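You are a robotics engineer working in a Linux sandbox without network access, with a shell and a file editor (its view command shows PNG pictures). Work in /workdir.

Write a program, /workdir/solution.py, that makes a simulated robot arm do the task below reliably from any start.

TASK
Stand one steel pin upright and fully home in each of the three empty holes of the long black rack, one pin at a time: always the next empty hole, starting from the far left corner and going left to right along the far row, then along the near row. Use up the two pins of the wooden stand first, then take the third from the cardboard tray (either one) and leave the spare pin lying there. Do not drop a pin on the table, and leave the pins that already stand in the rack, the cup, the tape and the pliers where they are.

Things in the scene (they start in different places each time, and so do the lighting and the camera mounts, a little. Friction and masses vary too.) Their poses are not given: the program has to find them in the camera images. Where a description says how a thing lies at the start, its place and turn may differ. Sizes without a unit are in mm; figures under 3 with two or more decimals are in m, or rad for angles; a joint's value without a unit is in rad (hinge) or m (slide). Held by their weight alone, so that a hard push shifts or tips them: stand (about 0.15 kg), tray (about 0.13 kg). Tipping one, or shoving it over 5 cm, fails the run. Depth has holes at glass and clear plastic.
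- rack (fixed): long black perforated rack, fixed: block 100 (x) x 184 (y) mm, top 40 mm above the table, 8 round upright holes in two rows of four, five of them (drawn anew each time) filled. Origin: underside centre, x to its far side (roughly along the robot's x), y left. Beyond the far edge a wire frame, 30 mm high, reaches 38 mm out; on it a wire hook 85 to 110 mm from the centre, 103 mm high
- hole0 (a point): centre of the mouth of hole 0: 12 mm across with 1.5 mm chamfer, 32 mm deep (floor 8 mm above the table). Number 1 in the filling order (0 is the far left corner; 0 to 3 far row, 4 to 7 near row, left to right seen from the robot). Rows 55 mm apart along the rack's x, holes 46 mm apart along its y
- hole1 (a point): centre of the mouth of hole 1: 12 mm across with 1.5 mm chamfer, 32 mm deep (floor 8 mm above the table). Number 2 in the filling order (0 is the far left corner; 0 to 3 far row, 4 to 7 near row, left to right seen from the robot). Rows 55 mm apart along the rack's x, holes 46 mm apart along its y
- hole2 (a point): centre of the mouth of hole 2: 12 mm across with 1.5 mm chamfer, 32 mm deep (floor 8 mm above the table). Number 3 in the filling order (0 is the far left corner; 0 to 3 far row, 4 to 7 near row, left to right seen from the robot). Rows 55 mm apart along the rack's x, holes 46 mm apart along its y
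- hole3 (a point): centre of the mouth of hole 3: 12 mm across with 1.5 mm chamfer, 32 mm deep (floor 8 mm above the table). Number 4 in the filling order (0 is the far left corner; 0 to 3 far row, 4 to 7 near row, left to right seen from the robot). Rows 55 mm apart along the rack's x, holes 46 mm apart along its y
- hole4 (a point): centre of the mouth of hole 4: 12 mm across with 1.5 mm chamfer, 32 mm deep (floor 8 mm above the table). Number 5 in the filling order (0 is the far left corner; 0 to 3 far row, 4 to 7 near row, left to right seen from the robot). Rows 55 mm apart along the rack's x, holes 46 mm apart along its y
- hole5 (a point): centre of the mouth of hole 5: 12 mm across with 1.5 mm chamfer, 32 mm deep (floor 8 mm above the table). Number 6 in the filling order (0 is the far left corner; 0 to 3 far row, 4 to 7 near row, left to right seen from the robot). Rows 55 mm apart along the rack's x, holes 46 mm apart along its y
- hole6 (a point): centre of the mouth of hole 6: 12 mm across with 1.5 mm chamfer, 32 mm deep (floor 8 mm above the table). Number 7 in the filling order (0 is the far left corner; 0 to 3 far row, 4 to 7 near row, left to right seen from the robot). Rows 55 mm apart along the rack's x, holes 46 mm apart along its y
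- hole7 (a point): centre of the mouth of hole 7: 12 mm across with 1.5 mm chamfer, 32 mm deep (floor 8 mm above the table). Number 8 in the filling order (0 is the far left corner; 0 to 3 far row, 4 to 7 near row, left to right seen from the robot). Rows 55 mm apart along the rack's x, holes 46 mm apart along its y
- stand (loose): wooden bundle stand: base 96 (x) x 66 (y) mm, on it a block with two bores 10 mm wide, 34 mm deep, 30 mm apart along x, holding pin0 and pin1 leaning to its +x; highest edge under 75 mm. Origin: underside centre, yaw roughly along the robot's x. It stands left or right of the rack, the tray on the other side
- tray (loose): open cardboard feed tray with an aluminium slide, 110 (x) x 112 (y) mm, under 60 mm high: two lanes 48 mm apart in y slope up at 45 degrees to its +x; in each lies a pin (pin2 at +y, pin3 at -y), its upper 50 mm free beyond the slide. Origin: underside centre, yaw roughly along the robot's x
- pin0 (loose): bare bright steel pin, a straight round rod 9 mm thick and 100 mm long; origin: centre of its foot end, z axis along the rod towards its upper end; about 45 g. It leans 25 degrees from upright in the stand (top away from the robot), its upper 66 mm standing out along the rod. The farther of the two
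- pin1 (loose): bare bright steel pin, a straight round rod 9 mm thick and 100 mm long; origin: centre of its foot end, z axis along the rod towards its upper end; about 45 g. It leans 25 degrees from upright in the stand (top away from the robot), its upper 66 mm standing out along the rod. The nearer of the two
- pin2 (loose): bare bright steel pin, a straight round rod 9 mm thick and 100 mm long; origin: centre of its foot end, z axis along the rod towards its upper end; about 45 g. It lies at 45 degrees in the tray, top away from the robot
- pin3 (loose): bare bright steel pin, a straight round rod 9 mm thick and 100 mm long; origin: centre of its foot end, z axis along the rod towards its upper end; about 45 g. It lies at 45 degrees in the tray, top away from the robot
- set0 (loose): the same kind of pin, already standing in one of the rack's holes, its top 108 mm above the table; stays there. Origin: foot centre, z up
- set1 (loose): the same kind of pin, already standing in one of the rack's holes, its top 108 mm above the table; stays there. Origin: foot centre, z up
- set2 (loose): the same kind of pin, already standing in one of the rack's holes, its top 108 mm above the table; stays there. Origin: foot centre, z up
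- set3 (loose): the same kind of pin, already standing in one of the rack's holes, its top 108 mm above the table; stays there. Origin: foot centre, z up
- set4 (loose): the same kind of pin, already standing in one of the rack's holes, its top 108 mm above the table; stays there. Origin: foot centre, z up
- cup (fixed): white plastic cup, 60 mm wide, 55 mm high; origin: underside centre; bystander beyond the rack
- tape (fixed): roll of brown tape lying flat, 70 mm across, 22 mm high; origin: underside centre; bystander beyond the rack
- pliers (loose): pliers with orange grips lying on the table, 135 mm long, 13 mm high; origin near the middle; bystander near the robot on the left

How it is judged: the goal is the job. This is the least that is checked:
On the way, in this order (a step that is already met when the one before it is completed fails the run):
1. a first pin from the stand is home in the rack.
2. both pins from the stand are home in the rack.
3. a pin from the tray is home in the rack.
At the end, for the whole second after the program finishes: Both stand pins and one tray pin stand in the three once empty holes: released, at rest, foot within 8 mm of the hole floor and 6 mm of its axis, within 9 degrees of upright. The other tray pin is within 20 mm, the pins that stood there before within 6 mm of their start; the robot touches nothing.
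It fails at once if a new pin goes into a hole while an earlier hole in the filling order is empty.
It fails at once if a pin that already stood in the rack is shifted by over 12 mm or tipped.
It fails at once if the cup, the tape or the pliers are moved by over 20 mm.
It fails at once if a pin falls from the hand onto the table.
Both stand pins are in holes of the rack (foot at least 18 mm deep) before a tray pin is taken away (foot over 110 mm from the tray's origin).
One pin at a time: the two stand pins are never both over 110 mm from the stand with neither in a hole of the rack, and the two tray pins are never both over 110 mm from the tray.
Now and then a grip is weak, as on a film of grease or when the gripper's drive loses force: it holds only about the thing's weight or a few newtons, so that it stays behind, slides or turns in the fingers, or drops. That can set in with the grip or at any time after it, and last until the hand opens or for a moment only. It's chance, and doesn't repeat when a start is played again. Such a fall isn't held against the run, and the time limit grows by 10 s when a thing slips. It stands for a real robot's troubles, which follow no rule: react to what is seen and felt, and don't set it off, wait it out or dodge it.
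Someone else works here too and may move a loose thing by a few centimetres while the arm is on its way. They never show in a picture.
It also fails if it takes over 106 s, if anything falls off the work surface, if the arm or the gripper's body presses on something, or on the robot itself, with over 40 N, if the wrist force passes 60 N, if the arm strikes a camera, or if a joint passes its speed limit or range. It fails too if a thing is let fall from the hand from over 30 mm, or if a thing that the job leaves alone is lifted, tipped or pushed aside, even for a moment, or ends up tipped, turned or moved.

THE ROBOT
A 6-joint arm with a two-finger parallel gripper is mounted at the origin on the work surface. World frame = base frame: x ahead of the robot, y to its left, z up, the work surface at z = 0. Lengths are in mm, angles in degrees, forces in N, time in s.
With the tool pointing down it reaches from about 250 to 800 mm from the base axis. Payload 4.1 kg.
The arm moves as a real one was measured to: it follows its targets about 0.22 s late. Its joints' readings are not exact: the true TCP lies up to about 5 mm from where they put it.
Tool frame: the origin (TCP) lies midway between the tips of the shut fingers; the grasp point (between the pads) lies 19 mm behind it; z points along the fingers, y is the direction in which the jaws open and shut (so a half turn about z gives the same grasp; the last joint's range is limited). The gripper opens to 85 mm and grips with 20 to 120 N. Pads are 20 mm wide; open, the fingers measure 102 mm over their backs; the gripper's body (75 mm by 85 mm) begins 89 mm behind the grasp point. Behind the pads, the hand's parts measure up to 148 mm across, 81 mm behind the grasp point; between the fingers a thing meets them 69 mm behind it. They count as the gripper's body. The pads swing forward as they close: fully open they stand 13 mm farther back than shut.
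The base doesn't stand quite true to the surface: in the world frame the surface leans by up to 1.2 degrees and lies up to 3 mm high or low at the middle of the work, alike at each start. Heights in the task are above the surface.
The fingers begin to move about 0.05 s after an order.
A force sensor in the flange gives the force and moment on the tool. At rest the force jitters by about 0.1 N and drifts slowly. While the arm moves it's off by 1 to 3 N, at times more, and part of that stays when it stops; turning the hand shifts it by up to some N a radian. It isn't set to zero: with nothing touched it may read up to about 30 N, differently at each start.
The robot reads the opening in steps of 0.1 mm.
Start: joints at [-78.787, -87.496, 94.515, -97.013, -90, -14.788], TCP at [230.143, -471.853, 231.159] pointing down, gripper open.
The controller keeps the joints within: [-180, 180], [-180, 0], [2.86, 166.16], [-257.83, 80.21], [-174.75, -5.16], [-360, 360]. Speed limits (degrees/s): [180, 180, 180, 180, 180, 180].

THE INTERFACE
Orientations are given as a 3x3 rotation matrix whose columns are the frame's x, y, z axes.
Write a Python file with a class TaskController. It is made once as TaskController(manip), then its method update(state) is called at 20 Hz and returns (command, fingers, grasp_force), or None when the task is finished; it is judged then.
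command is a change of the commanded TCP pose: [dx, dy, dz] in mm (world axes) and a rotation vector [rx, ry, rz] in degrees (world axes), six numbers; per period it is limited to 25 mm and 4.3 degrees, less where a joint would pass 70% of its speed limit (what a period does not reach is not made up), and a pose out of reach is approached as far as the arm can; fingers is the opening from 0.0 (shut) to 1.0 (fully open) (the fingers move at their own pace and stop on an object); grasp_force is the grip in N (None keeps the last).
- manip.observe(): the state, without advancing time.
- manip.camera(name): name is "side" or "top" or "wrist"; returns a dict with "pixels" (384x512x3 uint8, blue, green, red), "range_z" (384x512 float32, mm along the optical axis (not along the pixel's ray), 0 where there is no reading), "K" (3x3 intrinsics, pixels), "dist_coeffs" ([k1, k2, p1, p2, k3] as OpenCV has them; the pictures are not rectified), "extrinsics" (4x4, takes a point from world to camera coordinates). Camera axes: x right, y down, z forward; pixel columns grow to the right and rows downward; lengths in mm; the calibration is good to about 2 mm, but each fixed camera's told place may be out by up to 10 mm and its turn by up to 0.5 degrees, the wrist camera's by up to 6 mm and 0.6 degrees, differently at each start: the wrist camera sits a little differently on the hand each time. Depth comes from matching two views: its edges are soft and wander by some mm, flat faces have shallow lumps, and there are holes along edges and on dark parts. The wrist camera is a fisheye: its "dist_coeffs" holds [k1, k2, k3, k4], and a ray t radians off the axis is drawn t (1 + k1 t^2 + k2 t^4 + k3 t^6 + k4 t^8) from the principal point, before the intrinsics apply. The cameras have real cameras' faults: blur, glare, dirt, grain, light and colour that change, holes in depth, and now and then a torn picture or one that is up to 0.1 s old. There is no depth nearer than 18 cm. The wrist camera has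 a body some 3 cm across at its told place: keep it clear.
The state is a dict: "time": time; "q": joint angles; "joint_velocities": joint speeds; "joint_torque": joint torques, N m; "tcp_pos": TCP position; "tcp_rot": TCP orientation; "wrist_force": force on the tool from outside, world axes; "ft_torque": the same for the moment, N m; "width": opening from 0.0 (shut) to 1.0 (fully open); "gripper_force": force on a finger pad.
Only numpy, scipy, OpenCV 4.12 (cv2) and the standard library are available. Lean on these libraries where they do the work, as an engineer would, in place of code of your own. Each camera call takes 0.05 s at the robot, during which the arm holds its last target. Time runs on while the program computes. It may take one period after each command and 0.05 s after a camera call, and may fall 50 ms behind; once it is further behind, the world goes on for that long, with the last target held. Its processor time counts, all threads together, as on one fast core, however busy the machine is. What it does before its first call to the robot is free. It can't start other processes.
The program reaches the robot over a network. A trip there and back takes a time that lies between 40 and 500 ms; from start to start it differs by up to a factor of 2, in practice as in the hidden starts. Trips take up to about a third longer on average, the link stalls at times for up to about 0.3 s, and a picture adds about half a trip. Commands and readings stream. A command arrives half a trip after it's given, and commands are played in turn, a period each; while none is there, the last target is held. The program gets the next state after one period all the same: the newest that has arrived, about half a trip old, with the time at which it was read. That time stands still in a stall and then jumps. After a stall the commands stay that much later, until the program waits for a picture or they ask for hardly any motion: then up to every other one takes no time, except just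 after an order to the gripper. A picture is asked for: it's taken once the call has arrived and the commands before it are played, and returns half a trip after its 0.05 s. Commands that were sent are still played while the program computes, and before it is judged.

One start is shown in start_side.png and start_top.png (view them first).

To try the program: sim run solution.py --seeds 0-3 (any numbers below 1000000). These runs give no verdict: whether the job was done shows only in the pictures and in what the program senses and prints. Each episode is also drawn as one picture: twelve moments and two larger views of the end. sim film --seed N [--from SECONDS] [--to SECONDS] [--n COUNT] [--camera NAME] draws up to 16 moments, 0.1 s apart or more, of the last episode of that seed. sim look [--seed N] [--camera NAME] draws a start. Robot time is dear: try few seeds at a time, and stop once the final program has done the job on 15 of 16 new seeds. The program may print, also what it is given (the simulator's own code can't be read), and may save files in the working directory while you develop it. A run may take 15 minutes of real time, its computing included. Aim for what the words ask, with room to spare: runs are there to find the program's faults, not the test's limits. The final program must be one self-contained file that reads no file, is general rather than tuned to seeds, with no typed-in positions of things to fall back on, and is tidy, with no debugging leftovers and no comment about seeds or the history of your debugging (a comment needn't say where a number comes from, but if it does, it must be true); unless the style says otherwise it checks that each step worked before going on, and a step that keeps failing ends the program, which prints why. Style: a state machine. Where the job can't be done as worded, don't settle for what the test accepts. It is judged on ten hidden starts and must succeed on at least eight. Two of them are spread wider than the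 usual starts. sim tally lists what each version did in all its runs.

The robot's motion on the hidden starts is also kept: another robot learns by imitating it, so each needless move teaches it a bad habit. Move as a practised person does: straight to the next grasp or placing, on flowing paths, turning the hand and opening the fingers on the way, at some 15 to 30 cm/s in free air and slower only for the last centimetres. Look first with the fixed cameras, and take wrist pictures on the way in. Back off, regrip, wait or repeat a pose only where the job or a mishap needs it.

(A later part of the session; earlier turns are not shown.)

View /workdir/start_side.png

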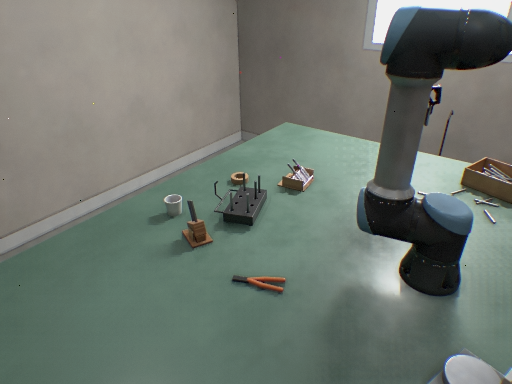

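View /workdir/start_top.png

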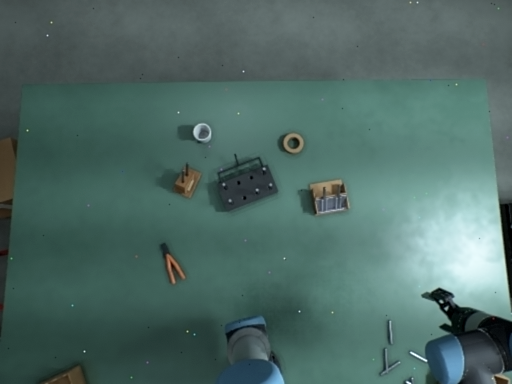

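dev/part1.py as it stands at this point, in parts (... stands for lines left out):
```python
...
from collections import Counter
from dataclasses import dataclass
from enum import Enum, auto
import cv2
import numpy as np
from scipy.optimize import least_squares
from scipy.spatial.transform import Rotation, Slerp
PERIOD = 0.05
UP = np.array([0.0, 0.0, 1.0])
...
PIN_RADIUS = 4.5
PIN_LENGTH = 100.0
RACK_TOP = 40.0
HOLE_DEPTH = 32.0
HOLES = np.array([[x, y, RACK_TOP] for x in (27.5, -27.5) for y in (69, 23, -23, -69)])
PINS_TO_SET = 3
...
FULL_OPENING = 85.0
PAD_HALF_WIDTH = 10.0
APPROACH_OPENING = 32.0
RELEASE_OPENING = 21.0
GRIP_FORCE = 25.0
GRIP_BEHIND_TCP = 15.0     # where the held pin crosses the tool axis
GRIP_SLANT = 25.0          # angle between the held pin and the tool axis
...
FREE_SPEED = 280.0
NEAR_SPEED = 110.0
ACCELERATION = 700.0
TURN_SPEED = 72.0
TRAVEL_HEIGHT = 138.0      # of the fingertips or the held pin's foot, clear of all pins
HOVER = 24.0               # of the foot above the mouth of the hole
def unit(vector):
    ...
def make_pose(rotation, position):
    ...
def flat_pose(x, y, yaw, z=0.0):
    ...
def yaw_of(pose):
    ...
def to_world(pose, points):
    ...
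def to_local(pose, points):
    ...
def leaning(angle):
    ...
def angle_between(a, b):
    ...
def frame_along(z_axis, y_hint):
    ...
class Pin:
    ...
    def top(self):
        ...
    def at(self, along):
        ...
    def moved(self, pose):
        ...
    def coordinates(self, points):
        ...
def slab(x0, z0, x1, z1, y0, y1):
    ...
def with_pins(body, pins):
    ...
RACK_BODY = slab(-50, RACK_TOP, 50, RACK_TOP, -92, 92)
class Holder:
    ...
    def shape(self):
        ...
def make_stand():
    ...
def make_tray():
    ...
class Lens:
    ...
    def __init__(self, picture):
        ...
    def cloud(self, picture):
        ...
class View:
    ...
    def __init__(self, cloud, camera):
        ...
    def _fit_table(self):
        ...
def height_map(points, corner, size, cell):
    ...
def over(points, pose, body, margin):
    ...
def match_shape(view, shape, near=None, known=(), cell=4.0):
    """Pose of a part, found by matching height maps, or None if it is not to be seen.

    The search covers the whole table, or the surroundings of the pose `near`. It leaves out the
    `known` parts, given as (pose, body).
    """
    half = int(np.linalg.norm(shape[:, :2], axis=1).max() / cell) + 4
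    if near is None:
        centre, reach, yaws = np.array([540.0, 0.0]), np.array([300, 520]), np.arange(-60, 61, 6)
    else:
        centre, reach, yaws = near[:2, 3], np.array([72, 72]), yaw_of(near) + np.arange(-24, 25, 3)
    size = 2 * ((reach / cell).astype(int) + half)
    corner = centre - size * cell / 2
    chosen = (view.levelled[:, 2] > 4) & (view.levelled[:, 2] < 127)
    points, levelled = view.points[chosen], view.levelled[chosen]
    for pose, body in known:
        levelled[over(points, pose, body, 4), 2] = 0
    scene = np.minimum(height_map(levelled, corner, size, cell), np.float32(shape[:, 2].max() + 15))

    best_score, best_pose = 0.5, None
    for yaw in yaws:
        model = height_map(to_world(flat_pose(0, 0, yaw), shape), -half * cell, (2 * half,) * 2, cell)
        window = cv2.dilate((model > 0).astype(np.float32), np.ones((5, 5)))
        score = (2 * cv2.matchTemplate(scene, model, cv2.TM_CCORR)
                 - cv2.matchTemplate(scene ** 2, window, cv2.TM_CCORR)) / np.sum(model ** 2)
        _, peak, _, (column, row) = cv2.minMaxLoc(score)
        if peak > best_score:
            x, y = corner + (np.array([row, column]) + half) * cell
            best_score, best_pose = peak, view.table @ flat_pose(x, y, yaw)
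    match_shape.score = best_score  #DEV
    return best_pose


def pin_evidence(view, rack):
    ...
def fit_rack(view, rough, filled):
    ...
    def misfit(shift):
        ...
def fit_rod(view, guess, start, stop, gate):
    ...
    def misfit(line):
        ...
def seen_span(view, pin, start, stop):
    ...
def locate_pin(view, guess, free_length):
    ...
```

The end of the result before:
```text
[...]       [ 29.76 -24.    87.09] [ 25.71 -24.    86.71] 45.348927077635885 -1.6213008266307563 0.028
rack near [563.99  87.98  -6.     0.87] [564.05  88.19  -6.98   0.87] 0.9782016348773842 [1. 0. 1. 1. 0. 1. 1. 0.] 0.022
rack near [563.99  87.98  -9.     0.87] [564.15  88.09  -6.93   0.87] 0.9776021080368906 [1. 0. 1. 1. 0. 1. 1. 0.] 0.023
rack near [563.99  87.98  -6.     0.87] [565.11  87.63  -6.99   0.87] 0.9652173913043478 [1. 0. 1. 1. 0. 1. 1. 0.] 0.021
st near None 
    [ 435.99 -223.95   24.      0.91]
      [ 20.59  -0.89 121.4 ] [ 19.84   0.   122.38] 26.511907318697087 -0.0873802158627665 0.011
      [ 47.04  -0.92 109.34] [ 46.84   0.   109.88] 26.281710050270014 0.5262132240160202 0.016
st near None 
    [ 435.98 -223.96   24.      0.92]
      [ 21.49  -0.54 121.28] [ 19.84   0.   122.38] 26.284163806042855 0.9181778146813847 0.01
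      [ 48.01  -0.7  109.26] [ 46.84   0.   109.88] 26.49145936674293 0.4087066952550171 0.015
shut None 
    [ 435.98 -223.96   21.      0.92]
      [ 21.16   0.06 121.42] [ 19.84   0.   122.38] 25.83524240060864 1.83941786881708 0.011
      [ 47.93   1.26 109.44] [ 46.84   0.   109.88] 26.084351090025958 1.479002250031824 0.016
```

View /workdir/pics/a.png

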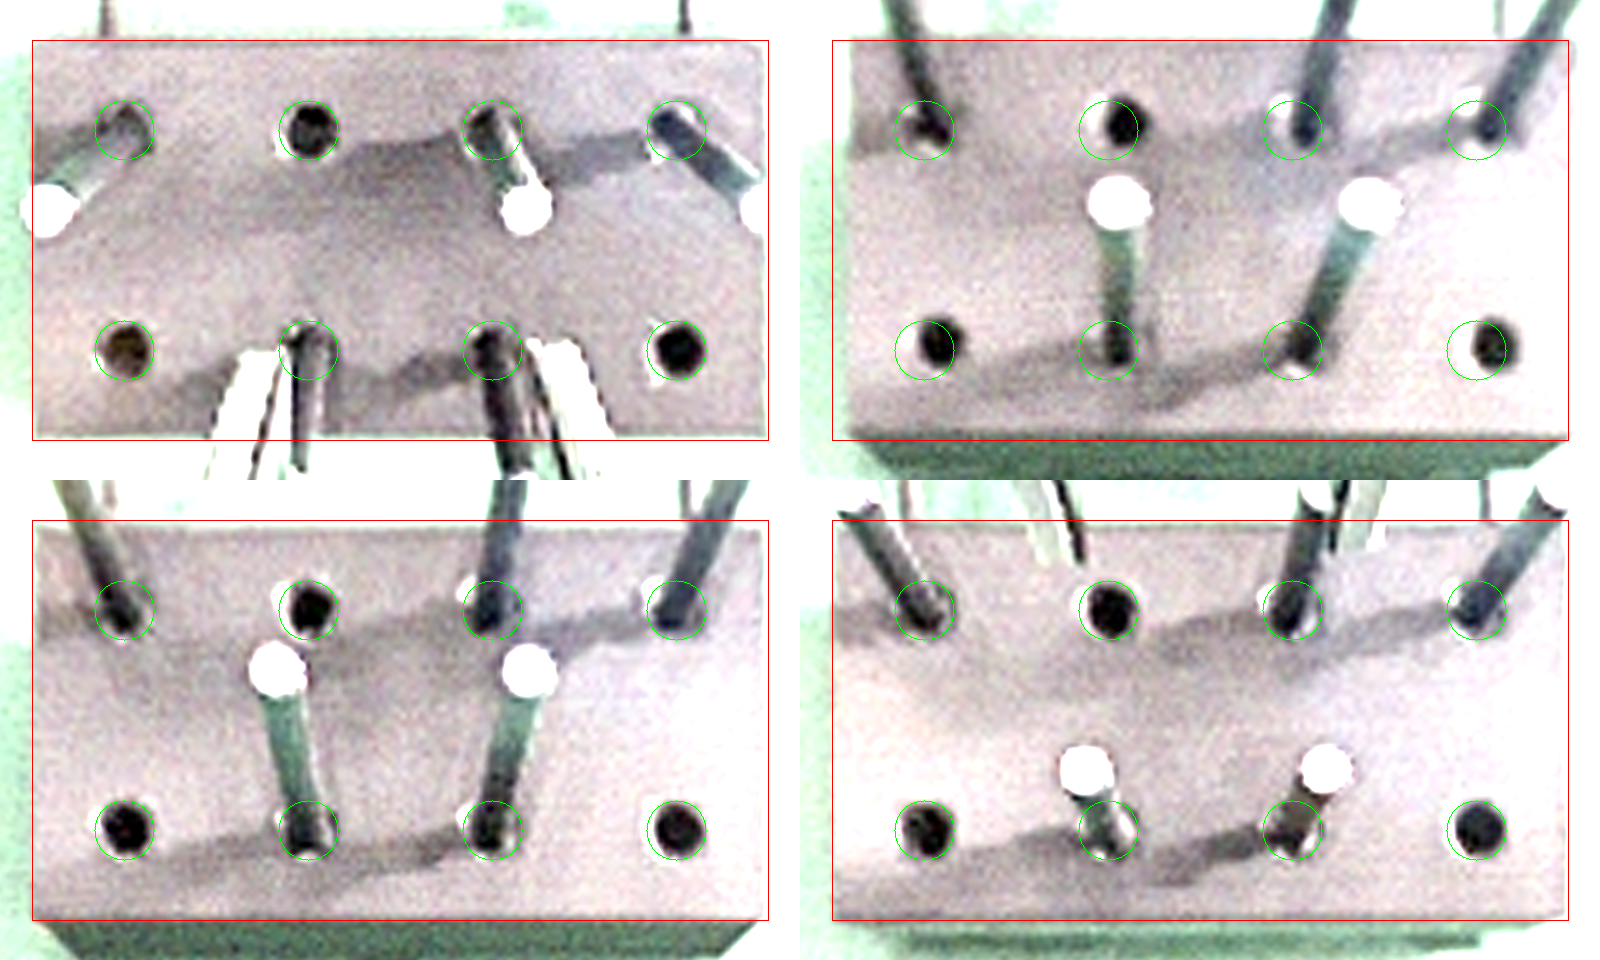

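```bash
cd /workdir; python3 - <<'E'
s=open('dev/part1.py').read()
s=''.join(l for l in s.splitlines(True) if '#DEV' not in l).replace("best_score, best_pose = 0.5, None","best_score, best_pose = (0.55 if near is None else 0.35), None")
s+='''

def locate_held_pin(view, guess, protruding):
    """The pin in the fingers, which may have slid or turned since it was guessed, or None."""
    pin = fit_rod(view, guess, 3, protruding, gate=14)
    if pin is None:
        return None
    return Pin(pin.at(seen_span(view, pin, -HOVER + 4, protruding)[0]), pin.axis)


def camera_offset(points, opening):
    """How far the wrist camera misplaces the open fingertips, in the tool frame, or None."""
    faces = []
    for side in (-1, 1):
        x, y, z = points.T
        finger = points[(np.abs(side * y - opening / 2 - 3.5) < 12) & (np.abs(x - PAD_HALF_WIDTH) < 10)
                        & (z > -35) & (z < 0)]
        if len(finger) < 15:
            return None
        face = finger[np.abs(finger[:, 0] - np.percentile(finger[:, 0], 70)) < 0.8]
        faces.append(face.mean(axis=0))
    x, y, _ = np.mean(faces, axis=0)
    return np.array([x - PAD_HALF_WIDTH, y, 0.0])


# ---------------------------------------------------------------- motion

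@dataclass
class Waypoint:
    pose: np.ndarray
    speed: float = FREE_SPEED   # on the way to it
    blend: float = 0.0          # how far before and after it the corner is rounded


def shifted(pose, offset):
    return make_pose(pose[:3, :3], pose[:3, 3] + offset)


def plan_path(start, waypoints, point):
    """Tool poses, one a period, that take the tool-frame `point` smoothly along the waypoints."""
    poses = [start] + [waypoint.pose for waypoint in waypoints]
    turn = Slerp(range(len(poses)), Rotation.from_matrix([pose[:3, :3] for pose in poses]))
    # Each node is a position followed by the fractional number of the waypoint.
    corners = np.array([[*to_world(pose, point), i] for i, pose in enumerate(poses)])
    lengths = np.linalg.norm(np.diff(corners[:, :3], axis=0), axis=1) + 1e-6
    blends = np.array([0.0] + [waypoint.blend for waypoint in waypoints[:-1]] + [0.0])
    room = np.maximum(lengths, 1.02 * (blends[:-1] + blends[1:]))
    t = np.linspace(0, 1, 31)[1:, None]
    nodes = [corners[:1]]
    for i, leg in enumerate(np.diff(corners, axis=0)):
        begin, end = corners[i] + leg * blends[i] / room[i], corners[i + 1] - leg * blends[i + 1] / room[i]
        if blends[i] > 0:
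            nodes.append((1 - t) ** 2 * nodes[-1][-1] + 2 * t * (1 - t) * corners[i] + t ** 2 * begin)
        nodes.append(begin + t * (end - begin))
    nodes = np.vstack(nodes)
    positions, progress = nodes[:, :3], np.clip(nodes[:, 3], 0, len(waypoints))

    steps = np.diff(positions, axis=0)
    turns = turn(progress)
    turned = np.degrees((turns[1:] * turns[:-1].inv()).magnitude())
    effort = np.maximum(np.linalg.norm(steps, axis=1), turned * FREE_SPEED / TURN_SPEED) + 1e-6
    bend = np.linalg.norm(np.diff(steps / effort[:, None], axis=0), axis=1) / effort[1:]
    speed = np.array([waypoints[min(int(p), len(waypoints) - 1)].speed for p in progress], float)
    speed[1:-1] = np.minimum(speed[1:-1], np.sqrt(1.5 * ACCELERATION / (bend + 1e-9)))
    speed[[0, -1]] = 0
    for i in range(len(effort)):
        speed[i + 1] = min(speed[i + 1], np.sqrt(speed[i] ** 2 + 2 * ACCELERATION * effort[i]))
    for i in reversed(range(len(effort))):
        speed[i] = min(speed[i], np.sqrt(speed[i + 1] ** 2 + 2 * ACCELERATION * effort[i]))

    times = np.concatenate([[0], np.cumsum(2 * effort / (speed[1:] + speed[:-1]))])
    covered = np.concatenate([[0], np.cumsum(effort)])
    samples = np.interp(np.arange(-PERIOD, times[-1] + 3 * PERIOD, PERIOD), times, covered)
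    samples = np.convolve(samples, np.ones(3) / 3, "valid")
    rotations = turn(np.interp(samples, covered, progress)).as_matrix()
    places = np.column_stack([np.interp(samples, covered, column) for column in positions.T])
    return [make_pose(rotation, place - rotation @ point) for rotation, place in zip(rotations, places)]


def grasp_pose(pin, jaw_axis, grip_depth, slant):
    rotation = frame_along(pin.axis, jaw_axis)
    rotation = frame_along(-rotation @ leaning(-slant), rotation[:, 1])
    return make_pose(rotation, pin.at(PIN_LENGTH - grip_depth) + GRIP_BEHIND_TCP * rotation[:, 2])


def upright_pose(held, frame, foot):
    """Tool pose that stands the held pin on `foot` along the frame's z, jaws along its y."""
    rotation = frame[:3, :3] @ frame_along(held.axis, [0, 1, 0]).T
    return make_pose(rotation, foot - rotation @ held.foot)


def within_easy_reach(pose):
    """Whether the elbow stays well bent at a tool pose (link lengths of a UR5e)."""
    wrist = to_world(pose, [0, 0, -308])
    outwards = np.sqrt(max(wrist[0] ** 2 + wrist[1] ** 2 - 133 ** 2, 0)) + 100 * pose[2, 2]
    upwards = wrist[2] - 162 - 100 * pose[:2, 2] @ unit(wrist[:2])
    return np.hypot(outwards, upwards) < 765


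class Arm:
    """Keeps the commanded pose and opening. Its generators yield one command a period."""

    def __init__(self, manip, state):
        self.manip = manip
        self.state = state
        self.target = self.pose
        self.opening = FULL_OPENING
        self.grip = GRIP_FORCE
        self.camera_offset = None
        self._force_zero = np.zeros(3)
        self._lenses = {}

    @property
    def pose(self):
        return make_pose(self.state["tcp_rot"], self.state["tcp_pos"])

    @property
    def width(self):
        return self.state["width"] * FULL_OPENING

    @property
    def force(self):
        return self.state["wrist_force"] - self.state["tcp_rot"] @ self._force_zero

    def zero_force(self):
        self._force_zero = self.state["tcp_rot"].T @ self.state["wrist_force"]

    def holds_pin(self):
        return abs(self.width - 2 * PIN_RADIUS) < 3

    def arrived(self, tolerance):
        return np.linalg.norm(self.pose[:3, 3] - self.target[:3, 3]) < tolerance

    def command(self, pose):
        turn = Rotation.from_matrix(pose[:3, :3] @ self.target[:3, :3].T).as_rotvec(degrees=True)
        change = np.concatenate([pose[:3, 3] - self.target[:3, 3], turn])
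        self.target = pose
        return change, self.opening / FULL_OPENING, self.grip

    def follow(self, poses, until=None):
        """Returns True as soon as `until` holds, False if the poses run out first."""
        for pose in poses:
            if until and until():
                return True
            yield self.command(pose)
        return False

    def move(self, waypoints, point=(0, 0, 0), until=None):
        return (yield from self.follow(plan_path(self.target, waypoints, np.asarray(point)), until))

    def hold(self, seconds, until=None):
        return (yield from self.follow([self.target] * round(seconds / PERIOD), until))

    def look(self, camera_name):
        picture = self.manip.camera(camera_name)
        self.state = self.manip.observe()
        if camera_name not in self._lenses:
            self._lenses[camera_name] = Lens(picture)
        cloud = self._lenses[camera_name].cloud(picture)
        camera = np.linalg.inv(picture["extrinsics"])
        if camera_name == "wrist":
            if self.camera_offset is None and abs(self.width - APPROACH_OPENING) < 2:
                near = to_world(camera, cloud[cloud[:, 2] < 230])
                self.camera_offset = camera_offset(to_local(self.pose, near), self.width)
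            if self.camera_offset is not None:
                camera = shifted(camera, -self.pose[:3, :3] @ self.camera_offset)
        # Every command has been played by now, so an arm at rest elsewhere was cut short.
        if not self.arrived(3) and np.abs(self.state["joint_velocities"]).max() < 0.5:
            self.target = self.pose
        return View(cloud, camera)


# ---------------------------------------------------------------- the job

class State(Enum):
    SURVEY = auto()
    APPROACH = auto()
    LOCATE = auto()
    GRASP = auto()
    CARRY = auto()
    ALIGN = auto()
    INSERT = auto()
    RELEASE = auto()
    INSPECT = auto()
    DONE = auto()


class GiveUp(Exception):
    """The job can't go on; the message says why."""


class TaskController:
    """A state machine: each state is a generator that yields commands and returns the next state."""

    def __init__(self, manip):
        cv2.setNumThreads(1)
        self.manip = manip
        self.arm = None
        self.commands = self.run()
        self.failures = Counter()
        self.stand, self.tray = make_stand(), make_tray()
        self.rack = None
        self.landmarks = []     # holes that were filled from the start
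        self.empty = []         # holes still to fill, in order
        self.filled = []        # holes filled by the robot
        self.pin = None         # the pin to take, in the world
        self.held = None        # the pin in the fingers, in the tool frame

    def update(self, state):
        if self.arm is None:
            self.arm = Arm(self.manip, state)
        self.arm.state = state
        return next(self.commands, None)

    def run(self):
        state = State.SURVEY
        try:
            while state is not State.DONE:
                state = yield from getattr(self, state.name.lower())()
            print("Done: three pins set.")
        except GiveUp as reason:
            print(f"Stopped in {state.name}: {reason}.")

    def failed(self, reason, allowed=3):
        self.failures[reason] += 1
        if self.failures[reason] > allowed:
            raise GiveUp(reason)
        print(f"{self.arm.state['time']:.1f} s: {reason}; trying again.")

    @property
    def holder(self):
        return self.stand if len(self.filled) < 2 else self.tray

    def raised(self, pose, height, point=(0, 0, 0)):
        """The pose, lifted if need be until a point of the tool is that high above the table."""
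        return shifted(pose, max(height - to_local(self.rack, to_world(pose, point))[2], 0) * UP)

    def pick_poses(self):
        """The grasp of the pin to take, and the pose on the way in from which it is looked at."""
        for slant in np.arange(GRIP_SLANT, 46, 4):
            grasp = grasp_pose(self.pin, self.holder.pose[:3, 1], self.holder.grip_depth, slant)
            back = unit(self.pin.axis - grasp[:3, 2])
            height = max(to_local(self.rack, self.pin.top)[2] + 30, TRAVEL_HEIGHT - 8)
            lookout = shifted(grasp, back * (height - to_local(self.rack, grasp[:3, 3])[2]) / back[2])
            if within_easy_reach(lookout):
                break
        return grasp, lookout

    def hole_pose(self, height):
        """Tool pose that has the held pin's foot that far above the mouth of the next hole."""
        return upright_pose(self.held, self.rack, to_world(self.rack, HOLES[self.empty[0]] + height * UP))

    def update_rack(self, view):
        rough = match_shape(view, RACK_BODY, near=self.rack)
        exact = None if rough is None else fit_rack(view, rough, self.landmarks)
        if exact is not None:
            self.rack = exact
        else:
            self.rack = view.table @ flat_pose(*self.rack[:2, 3], yaw_of(self.rack))
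        return exact is not None

    def survey(self):
        """Find the rack, its empty holes, the stand and the tray with the fixed cameras."""
        evidence = np.zeros(len(HOLES))
        for camera in ("top", "side", "top", "side", "top"):
            view = self.arm.look(camera)
            rack = match_shape(view, RACK_BODY)
            if rack is not None:
                self.rack = rack
                evidence += pin_evidence(view, rack)
                known = [(rack, RACK_BODY)]
                for holder in (self.stand, self.tray):
                    if holder.pose is None:
                        holder.pose = match_shape(view, holder.shape, known=known)
                    if holder.pose is not None:
                        known.append((holder.pose, holder.body))
                order = np.argsort(evidence)
                clear = evidence[order[PINS_TO_SET]] - evidence[order[PINS_TO_SET - 1]] > 0.4
                if clear and len(known) == 3:
                    self.empty, self.landmarks = sorted(order[:PINS_TO_SET]), sorted(order[PINS_TO_SET:])
                    return State.APPROACH
            yield from self.arm.hold(PERIOD)
        raise GiveUp("the fixed cameras don't show the stand, the tray and a rack with three empty holes")

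    def approach(self):
        """Rise clear of the pins and go to the lookout in front of the next pin."""
        arm, holder = self.arm, self.holder
        if holder is self.tray:
            holder.pins.sort(key=lambda pin: np.linalg.norm(pin.moved(holder.pose).top - self.rack[:3, 3]))
        self.pin = holder.pins[0].moved(holder.pose)
        lookout = self.pick_poses()[1]
        path = [Waypoint(lookout)]
        if to_local(self.rack, arm.target[:3, 3])[2] < TRAVEL_HEIGHT - 15:
            path.insert(0, Waypoint(self.raised(arm.target, TRAVEL_HEIGHT + 8), blend=34))
        for pose in plan_path(arm.target, path, np.zeros(3)):
            if to_local(self.rack, arm.pose[:3, 3])[2] > TRAVEL_HEIGHT - 20:
                arm.opening = APPROACH_OPENING
            yield arm.command(pose)
        return State.LOCATE

    def locate(self):
        """Find the pin exactly; its holder may have been moved meanwhile."""
        holder = self.holder
        yield from self.arm.hold(0.25)
        view = self.arm.look("wrist")
        self.update_rack(view)
        pose = match_shape(view, holder.shape, near=holder.pose, known=[(self.rack, RACK_BODY)], cell=3.0)
        if pose is None:
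            self.failed(f"the {holder.name} is not to be seen")
            return State.LOCATE
        holder.pose = pose
        pin = locate_pin(view, holder.pins[0].moved(pose), holder.free_length)
        if pin is None:
            self.failed(f"the pin is not to be seen in the {holder.name}")
            return State.APPROACH
        self.pin = pin
        return State.GRASP

    def grasp(self):
        arm = self.arm
        grasp, lookout = self.pick_poses()
        entry = shifted(grasp, 0.66 * (lookout[:3, 3] - grasp[:3, 3]))
        arm.zero_force()
        if (yield from arm.move([Waypoint(entry, blend=10), Waypoint(grasp, NEAR_SPEED)],
                                until=lambda: np.linalg.norm(arm.force) > 12)):
            self.failed("the fingers met something on the way to the pin")
            return State.APPROACH
        yield from arm.hold(0.15)
        arm.opening = 0.0
        if not (yield from arm.hold(1.5, until=lambda: arm.holds_pin() and arm.state["gripper_force"] > 5)):
            self.failed("the fingers missed the pin")
            return State.APPROACH
        self.held = self.pin.moved(np.linalg.inv(grasp))
        return State.CARRY

    def carry(self):
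        """Draw the pin out along its axis, and turn it upright on the way to the hole."""
        arm, foot = self.arm, self.held.foot
        drawn = shifted(arm.target, self.holder.draw * self.pin.axis)
        hover = self.hole_pose(HOVER)
        path = [Waypoint(drawn, NEAR_SPEED * 1.4, blend=16),
                Waypoint(self.raised(drawn, TRAVEL_HEIGHT, foot), blend=40),
                Waypoint(self.raised(hover, TRAVEL_HEIGHT, foot), blend=45),
                Waypoint(hover, NEAR_SPEED * 1.4)]
        if (yield from arm.move(path, foot, until=lambda: not arm.holds_pin())):
            raise GiveUp("lost the pin")
        return State.ALIGN

    def align(self):
        """Measure the held pin and the rack in one picture."""
        arm = self.arm
        yield from arm.hold(0.3)
        view = arm.look("wrist")
        pin = locate_held_pin(view, self.held.moved(arm.pose), -self.held.foot @ self.held.axis - 10)
        if not self.update_rack(view) or pin is None:
            self.failed("the held pin or the rack is not to be seen")
            return State.ALIGN
        self.held = pin.moved(np.linalg.inv(arm.pose))
        return State.INSERT

    def insert(self):
        arm = self.arm
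        arm.zero_force()

        def resisted():
            return arm.force[2] > 7 or np.linalg.norm(arm.force) > 20

        path = [Waypoint(self.hole_pose(8), NEAR_SPEED, blend=4), Waypoint(self.hole_pose(-5), 25),
                Waypoint(self.hole_pose(1 - HOLE_DEPTH), 50)]
        if not (yield from arm.move(path, self.held.foot, until=resisted)):
            yield from arm.hold(1.0, until=lambda: arm.arrived(1.5) or resisted())
        if resisted():
            yield from arm.move([Waypoint(self.hole_pose(HOVER), NEAR_SPEED)])
            self.failed("the pin did not go in")
            return State.ALIGN
        return State.RELEASE

    def release(self):
        arm = self.arm
        arm.opening = RELEASE_OPENING
        if not (yield from arm.hold(2.0, until=lambda: arm.width > 2 * PIN_RADIUS + 2)):
            raise GiveUp("the fingers don't open")
        self.holder.pins.pop(0)
        self.filled.append(self.empty.pop(0))
        self.failures.clear()
        return State.APPROACH if self.empty else State.INSPECT

    def inspect(self):
        yield from self.arm.move([Waypoint(self.raised(self.arm.target, TRAVEL_HEIGHT))])
        yield from self.arm.hold(0.2)
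        view = self.arm.look("wrist")
        return State.DONE
'''
open('solution.py','w').write(s)
E
cat > dev/wrap.py <<'E'

# ---- development wrapper
import pickle, time as _t
np.set_printoptions(precision=1,suppress=True,linewidth=170)
_Base=TaskController
class _M:
    def __init__(s,m,o): s.m=m;s.o=o
    def observe(s): return s.m.observe()
    def camera(s,n):
        c=s.m.camera(n);s.o.pics.append(dict(c,name=n,st=s.o.cur,state=s.m.observe(),target=s.o.arm.target,rack=s.o.rack,held=s.o.held and (s.o.held.foot,s.o.held.axis),off=s.o.arm.camera_offset));return c
class TaskController(_Base):
    def __init__(s,m):
        s.pics=[];s.log=[];s.cur='';s.txt=[]
        _Base.__init__(s,_M(m,s))
        for st in State:
            n=st.name.lower()
            if hasattr(s,n): setattr(s,n,s._w(n,getattr(s,n)))
    def _w(s,n,f):
        def g():
            s.cur=n;i0=len(s.log);h0=s.held;r0=s.rack;p0=s.pin
            r=yield from f()
            F=np.array([l[3] for l in s.log[i0+1:]] or [[0,0,0]]);x=''
            if n=='survey': x=f"empty {[int(e) for e in s.empty]} "+' '.join(str(np.r_[p[:2,3],yaw_of(p)].round().astype(int)) for p in (s.rack,s.stand.pose,s.tray.pose))
            if n=='locate': x=f"dtop {s.pin.top-p0.top} lean {angle_between(s.pin.axis,s.rack[:3,2]):.1f} h {to_local(s.rack,s.pin.top)[2]:.1f} cam {s.arm.camera_offset}"
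            if n in('grasp','insert','retrieve'): x=f"Fmax {np.abs(F).max(0)} Fend {F[-1]} w {s.arm.width:.1f} gf {s.arm.state['gripper_force']:.0f}"
            if n=='align' and s.held and h0: x=f"dfoot {(s.held.foot-h0.foot)@frame_along(h0.axis,[0,1,0])} dax {np.degrees(s.held.axis@frame_along(h0.axis,[0,1,0]))[:2]} drack {s.rack[:3,3]-r0[:3,3]}"
            t=f"{s.arm.state['time']:.1f} {n}>{r.name} {x}";s.txt.append(t)
            if VERBOSE and (x or n not in('approach','carry','release')): print(t)
            return r
        return g
    def update(s,st):
        try: c=_Base.update(s,st)
        except Exception:
            import traceback;print(traceback.format_exc());c=None
        if c is not None: c=HOOK(s,st,c)
        s.log.append((s.cur,st,s.arm.target,s.arm.force,s.arm.opening))
        if c is None:
            s.cur='end';s.manip.camera('side');s.manip.camera('wrist');s.manip.camera('top')
            f='/workdir/data/r_%d.pkl'%(_t.time()*1000%1e8);print(f[14:]);pickle.dump((s.pics,s.log,s.txt),open(f,'wb'))
        return c
VERBOSE=True
def HOOK(s,st,c): return c
E
cat solution.py dev/wrap.py > dev/t.py; sim run dev/t.py --seeds 0-1
```

```text
seed 0: ran (33.82 s, 0.29 s of it while the program computed)
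  peaks (forces smoothed over 0.04 s; joint_speed as a share of its limit): {'wrist_N': 4.45, 'joint_speed': 0.57}
  printed:
    0.2 survey>APPROACH empty [1, 4, 7] [568  92  -6] [ 440 -224   24] [540 312  12]
    2.8 locate>GRASP dtop [-5.2 -2.1 -0.5] lean 26.5 h 121.3 cam [-2.2  1.4  0. ]
    4.4 grasp>CARRY Fmax [1.  0.9 1.3] Fend [ 0.1  0.  -0. ] w 7.6 gf 17
    8.1 align>INSERT dfoot [-0.9 -0.2 -1.4] dax [0.4 0.6] drack [-6.5 -4.4  2. ]
    9.9 insert>RELEASE Fmax [1.6 1.6 1.1] Fend [-0.7 -0.6 -0.1] w 7.0 gf 28
    13.1 locate>GRASP dtop [ 1.1  0.5 -0.8] lean 25.5 h 109.1 cam [-2.2  1.4  0. ]
    14.6 grasp>CARRY Fmax [2.3 0.8 1.6] Fend [-0.3 -0.3  0.4] w 7.0 gf 28
    18.2 align>INSERT dfoot [-1.2 -0.3 -0.7] dax [0.7 0.9] drack [-5.5  0.8  2.2]
    20.0 insert>RELEASE Fmax [1.6 1.2 1. ] Fend [-0.7 -0.7  0.2] w 7.0 gf 28
    22.7 locate>GRASP dtop [-4.5 -5.7  0.5] lean 43.5 h 86.9 cam [-2.2  1.4  0. ]
    24.4 grasp>CARRY Fmax [3.6 2.5 1.3] Fend [-1.2  1.4  0.5] w 6.7 gf 28
    27.7 align>INSERT dfoot [-2.   0.3 -3.3] dax [ 1.2 -0.2] drack [ 0.8 -0.1 -2.3]
    29.8 insert>RELEASE Fmax [1.2 0.9 1.4] Fend [-0.3  0.2  0.1] w 6.7 gf 27
    31.4 inspect>DONE 
    Done: three pins set.
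    r_88704210.pkl
seed 1: ran (33.13 s, 0.32 s of it while the program computed)
  peaks (forces smoothed over 0.04 s; joint_speed as a share of its limit): {'wrist_N': 3.53, 'joint_speed': 0.66}
  printed:
    0.2 survey>APPROACH empty [1, 2, 4] [556 140  24] [ 596 -160   -6] [612 368  24]
    3.3 locate>GRASP dtop [  6.7 -15.6  13.5] lean 26.3 h 122.0 cam [-2.1 -4.2  0. ]
    4.8 grasp>CARRY Fmax [1.8 1.2 1.4] Fend [ 0.9 -0.2  0.5] w 7.0 gf 28
    8.3 align>INSERT dfoot [-0.1  0.2 -1.3] dax [-0.1  0.2] drack [-4.2 -0.8  0.8]
    10.1 insert>RELEASE Fmax [0.9 0.8 1.2] Fend [ 0.6 -0.   0.2] w 7.0 gf 28
    13.2 locate>GRASP dtop [ 1.9  0.5 -0.6] lean 25.9 h 109.2 cam [-2.1 -4.2  0. ]
    14.7 grasp>CARRY Fmax [1.2 1.2 1.9] Fend [ 0.5 -0.4 -0. ] w 7.1 gf 28
    18.0 align>INSERT dfoot [-0.5 -0.  -0.2] dax [-0.   0.7] drack [-3.8 -0.5  1. ]
    19.8 insert>RELEASE Fmax [1.  1.5 1.2] Fend [ 0.6 -1.1  0.2] w 7.1 gf 27
    22.6 locate>GRASP dtop [  6.1 -25.2   9.6] lean 44.9 h 85.9 cam [-2.1 -4.2  0. ]
    24.4 grasp>CARRY Fmax [2.4 2.  1.2] Fend [ 1.9  0.5 -0.1] w 6.8 gf 28
    27.4 align>INSERT dfoot [-0.  -0.2 -0.5] dax [-0.1  0.9] drack [ 1.8 -0.7 -0.9]
    29.2 insert>RELEASE Fmax [0.9 0.9 1.3] Fend [0.1 0.3 0.3] w 6.8 gf 28
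    30.7 inspect>DONE 
    Done: three pins set.
    r_88705323.pkl
seed 0 drawn, picture: /workdir/pics/film_13_0.png
seed 1 drawn, picture: /workdir/pics/film_13_1.png
2 run
```

View /workdir/pics/film_13_1.png

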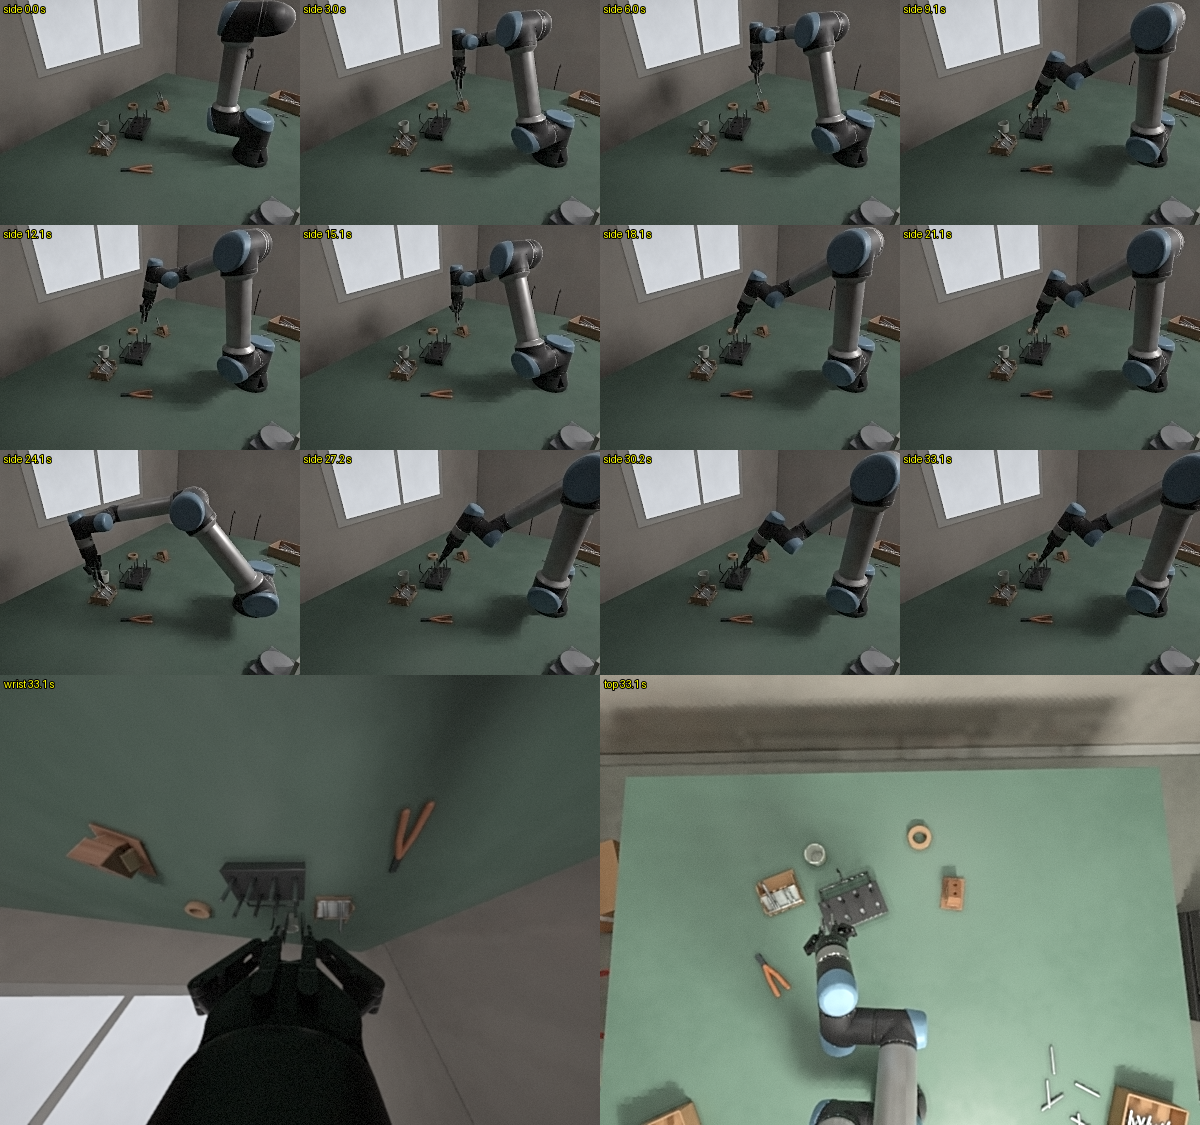

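```bash
cd /workdir; sim run dev/t.py --seeds 2-7 | grep -v drawn
```

```text
seed 2: ran (39.0 s, 0.26 s of it while the program computed)
  peaks (forces smoothed over 0.04 s; joint_speed as a share of its limit): {'wrist_N': 26.34, 'joint_speed': 0.53}
  printed:
    0.3 survey>APPROACH empty [1, 3, 5] [664  44  -6] [ 516 -236  -12] [572 284   6]
    3.5 locate>GRASP dtop [-7.  -2.3 -4.4] lean 27.2 h 121.3 cam [-3.4  1.2  0. ]
    5.2 grasp>CARRY Fmax [1.4 1.4 1.4] Fend [ 0.6 -1.  -0.3] w 7.1 gf 28
    8.7 align>INSERT dfoot [ 0.3  0.6 -6.3] dax [-0.3  0.1] drack [-5.1  4.5 -1.2]
    10.7 insert>RELEASE Fmax [0.8 0.6 1.1] Fend [ 0.1 -0.  -0.2] w 7.1 gf 28
    13.8 locate>GRASP dtop [ 2.1 -0.6 -1.7] lean 26.5 h 108.3 cam [-3.4  1.2  0. ]
    15.4 grasp>CARRY Fmax [1.4 1.2 1.4] Fend [-0.1  0.4  1. ] w 7.1 gf 28
    18.6 align>INSERT dfoot [-0.2  0.7 -8.6] dax [ 0.1 -0.7] drack [-3.5  3.7 -0.1]
    20.6 insert>RELEASE Fmax [0.8 0.9 0.8] Fend [ 0.1 -0.2 -0.4] w 7.1 gf 28
    23.8 locate>GRASP dtop [-3.7 -6.9 -4.7] lean 45.0 h 86.1 cam [-3.4  1.2  0. ]
    25.6 grasp>CARRY Fmax [1.  1.6 0.9] Fend [-0.2 -0.3 -0.1] w 6.8 gf 28
    28.8 align>INSERT dfoot [-0.3  1.1  5.1] dax [ 0.4 -1. ] drack [ 4.4  0.8 -0.7]
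    31.7 s: the pin did not go in; trying again.
    31.7 insert>ALIGN Fmax [ 6.5  1.2 26.2] Fend [-0.1 -0.3  0.1] w 6.8 gf 28
    32.5 align>INSERT dfoot [-0.4  0.1 -3.2] dax [ 0.6 -0. ] drack [-0.1  0.1 -0.1]
    34.5 insert>RELEASE Fmax [1.2 1.2 1.2] Fend [-0.4 -0.1  0.7] w 6.8 gf 28
    36.2 inspect>DONE 
    Done: three pins set.
    r_88816392.pkl
seed 3: ran (36.68 s, 0.29 s of it while the program computed)
  peaks (forces smoothed over 0.04 s; joint_speed as a share of its limit): {'wrist_N': 8.64, 'joint_speed': 0.47}
  printed:
    1.5 survey>APPROACH empty [0, 2, 6] [468 -20  12] [ 656 -220   12] [584 372  18]
    4.6 locate>GRASP dtop [ 0.8  4.7 -2.2] lean 27.0 h 121.6 cam [ 1.7 -0.   0. ]
    6.2 grasp>CARRY Fmax [1.6 1.4 1.6] Fend [ 0.7  0.3 -0.5] w 7.0 gf 28
    9.6 align>INSERT dfoot [-0.2  0.2  1.2] dax [-0.1  0.4] drack [-4.6 -2.7  1.3]
    11.6 insert>RELEASE Fmax [1.  1.2 0.9] Fend [-0.3  0.1 -0. ] w 7.0 gf 28
    14.8 locate>GRASP dtop [ 4.1  2.6 -1. ] lean 26.8 h 108.7 cam [ 1.7 -0.   0. ]
    16.4 grasp>CARRY Fmax [2.1 1.7 1.5] Fend [0.8 0.5 1.5] w 7.0 gf 28
    19.6 align>INSERT dfoot [-0.2 -0.  -1.8] dax [0.4 0.5] drack [1.4 0.4 1.6]
    21.5 insert>RELEASE Fmax [1.  0.9 0.9] Fend [-0.   0.6 -0.2] w 7.0 gf 28
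    24.9 locate>GRASP dtop [4.6 3.8 1.3] lean 45.7 h 86.5 cam [ 1.7 -0.   0. ]
    26.5 grasp>CARRY Fmax [1.3 1.6 1.5] Fend [0.1 0.4 0.7] w 6.7 gf 28
    30.2 align>INSERT dfoot [ 0.6 -0.7 -3.2] dax [-0.5  1.4] drack [ 3.1 -0.6 -1.2]
    32.1 insert>RELEASE Fmax [1.1 1.5 1.7] Fend [ 0.3  0.4 -0.4] w 6.7 gf 28
    33.9 inspect>DONE 
    Done: three pins set.
    r_88812414.pkl
seed 4: ran (40.61 s, 0.26 s of it while the program computed)
  peaks (forces smoothed over 0.04 s; joint_speed as a share of its limit): {'wrist_N': 19.75, 'joint_speed': 0.54}
  printed:
    0.3 survey>APPROACH empty [1, 3, 6] [600  56 -30] [ 616 -240  -24] [492 304   6]
    3.5 locate>GRASP dtop [ 6.8 -0.6  5.8] lean 26.9 h 121.0 cam [ 1.9 -0.7  0. ]
    5.1 grasp>CARRY Fmax [1.2 2.2 2.1] Fend [-0.3  2.2 -0.3] w 7.3 gf 27
    8.5 align>INSERT dfoot [-0.5  0.7  2.7] dax [0.4 0.7] drack [-0.6 -1.   1.5]
    11.2 s: the pin did not go in; trying again.
    11.2 insert>ALIGN Fmax [ 6.4  1.2 19.8] Fend [ 0.6 -0.6 -0.1] w 7.3 gf 27
    11.9 align>INSERT dfoot [  0.1  -0.3 -14.7] dax [-0.2  0.1] drack [ 0. -0.  0.]
    13.6 insert>RELEASE Fmax [0.8 0.7 1. ] Fend [ 0.2  0.1 -0.4] w 7.3 gf 27
    16.5 locate>GRASP dtop [ 6.7 -3.1 -0.7] lean 26.6 h 109.2 cam [ 1.9 -0.7  0. ]
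    18.0 grasp>CARRY Fmax [1.1 2.6 1.2] Fend [ 0.4 -0.9 -0. ] w 7.3 gf 27
    21.0 align>INSERT dfoot [-0.1  0.4  0.7] dax [0.5 0.5] drack [ 0.3 -1.4  1.5]
    22.9 insert>RELEASE Fmax [1.3 1.1 0.8] Fend [ 0.7 -0.7  0.1] w 7.3 gf 27
    26.0 locate>GRASP dtop [ 6.9 -6.4  6.9] lean 44.0 h 87.2 cam [ 1.9 -0.7  0. ]
    27.8 grasp>CARRY Fmax [1.4 1.1 1. ] Fend [ 0.8 -1.1  0.1] w 7.0 gf 28
    31.1 align>INSERT dfoot [-1.4  0.6  2.2] dax [1.3 0.6] drack [ 6.  -0.6 -0.5]
    33.8 s: the pin did not go in; trying again.
    33.8 insert>ALIGN Fmax [ 4.6  0.9 15.6] Fend [ 0.4 -0.2  1.9] w 7.0 gf 28
    34.5 align>INSERT dfoot [ 0.   0.5 -3.6] dax [-0.  -0.7] drack [ 0. -0.  0.]
    36.3 insert>RELEASE Fmax [1.1 1.1 1.4] Fend [0.5 0.2 1. ] w 7.0 gf 28
    38.0 inspect>DONE 
    Done: three pins set.
    r_88818055.pkl
seed 5: ran (34.56 s, 0.28 s of it while the program computed)
  peaks (forces smoothed over 0.04 s; joint_speed as a share of its limit): {'wrist_N': 9.85, 'joint_speed': 0.54}
  printed:
    0.4 survey>APPROACH empty [0, 3, 6] [660 -64  -6] [464 320  -6] [ 576 -280   -6]
    4.7 locate>GRASP dtop [ 5.  -2.4  2.9] lean 26.6 h 121.1 cam [4.6 0.4 0. ]
    6.1 grasp>CARRY Fmax [1.4 1.7 1.7] Fend [ 0.7  0.3 -0.5] w 8.7 gf 5
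    9.7 align>INSERT dfoot [-0.6  1.5  0.4] dax [0.7 0.4] drack [0.9 1.1 0.4]
    11.5 insert>RELEASE Fmax [0.9 0.9 1.3] Fend [-0.8  0.5  0.1] w 7.2 gf 27
    14.5 locate>GRASP dtop [ 6.1  1.6 -1.8] lean 27.2 h 108.1 cam [4.6 0.4 0. ]
    16.1 grasp>CARRY Fmax [2.  1.8 1.1] Fend [-1.3 -0.3  0.6] w 7.2 gf 28
    19.9 align>INSERT dfoot [0.2 1.5 0.8] dax [-0.3  0.2] drack [ 2.3 -0.8  1.6]
    21.8 insert>RELEASE Fmax [1.8 1.3 1.8] Fend [-0.3 -0.3 -0.1] w 7.2 gf 27
    24.2 locate>GRASP dtop [ 4.  -0.6  4.9] lean 45.3 h 86.3 cam [4.6 0.4 0. ]
    25.9 grasp>CARRY Fmax [2.2 1.4 1.1] Fend [ 0.9 -1.4  0.1] w 7.0 gf 28
    28.9 align>INSERT dfoot [0.4 1.4 2. ] dax [0.2 0.6] drack [-1.4  1.6  0.9]
    30.7 insert>RELEASE Fmax [1.  1.  1.1] Fend [-0.   0.4  0.3] w 7.0 gf 29
    32.3 inspect>DONE 
    Done: three pins set.
    r_88811839.pkl
seed 6: ran (9.71 s, 0.2 s of it while the program computed)
  peaks (forces smoothed over 0.04 s; joint_speed as a share of its limit): {'wrist_N': 2.56, 'joint_speed': 0.39}
  printed:
    0.3 survey>APPROACH empty [0, 1, 3] [600 -40  -6] [620 280  12] [ 464 -268    0]
    4.7 locate>GRASP dtop [ 9.2  0.8 10.2] lean 27.1 h 121.4 cam [ 2.4 -1.2  0. ]
    6.2 grasp>CARRY Fmax [2.5 1.4 1.7] Fend [-1.9 -0.3  0.1] w 7.6 gf 15
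    Stopped in CARRY: lost the pin.
    r_88840107.pkl
seed 7: ran (34.12 s, 0.33 s of it while the program computed)
  peaks (forces smoothed over 0.04 s; joint_speed as a share of its limit): {'wrist_N': 3.49, 'joint_speed': 0.53}
  printed:
    0.2 survey>APPROACH empty [2, 5, 7] [660 120  18] [ 472 -232    0] [604 320 -24]
    3.1 locate>GRASP dtop [8.4 1.4 4.1] lean 26.6 h 121.2 cam [ 1.1 -2.5  0. ]
    4.6 grasp>CARRY Fmax [1.4 1.4 1.6] Fend [-0.2  0.8  0.4] w 7.6 gf 16
    8.2 align>INSERT dfoot [-0.3  0.5 -1.6] dax [-0.6  1.2] drack [-4.2  3.2 -0.9]
    10.1 insert>RELEASE Fmax [0.9 1.3 1.4] Fend [-0.3  0.4  0.4] w 7.0 gf 28
    13.4 locate>GRASP dtop [ 6.2  3.6 -1.1] lean 27.1 h 108.9 cam [ 1.1 -2.5  0. ]
    14.9 grasp>CARRY Fmax [0.8 1.3 1.9] Fend [-0.3  0.2  1.1] w 7.0 gf 28
    18.4 align>INSERT dfoot [ 0.1  1.2 -0.8] dax [-0.4  0.2] drack [-4.2  2.3 -0.9]
    20.3 insert>RELEASE Fmax [1.4 1.4 1.1] Fend [0.7 0.6 0.2] w 7.0 gf 28
    23.1 locate>GRASP dtop [ 5.9 -3.2  4.7] lean 44.7 h 86.4 cam [ 1.1 -2.5  0. ]
    24.8 grasp>CARRY Fmax [1.9 2.2 1.2] Fend [ 0.4 -2.2  0.9] w 6.7 gf 28
    28.2 align>INSERT dfoot [-1.   1.1 -0.5] dax [0.4 0.7] drack [0.7 0.1 0.5]
    30.1 insert>RELEASE Fmax [0.8 1.2 1.2] Fend [0.6 0.2 0.4] w 6.7 gf 28
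    31.7 inspect>DONE 
    Done: three pins set.
    r_88856437.pkl
6 run
```

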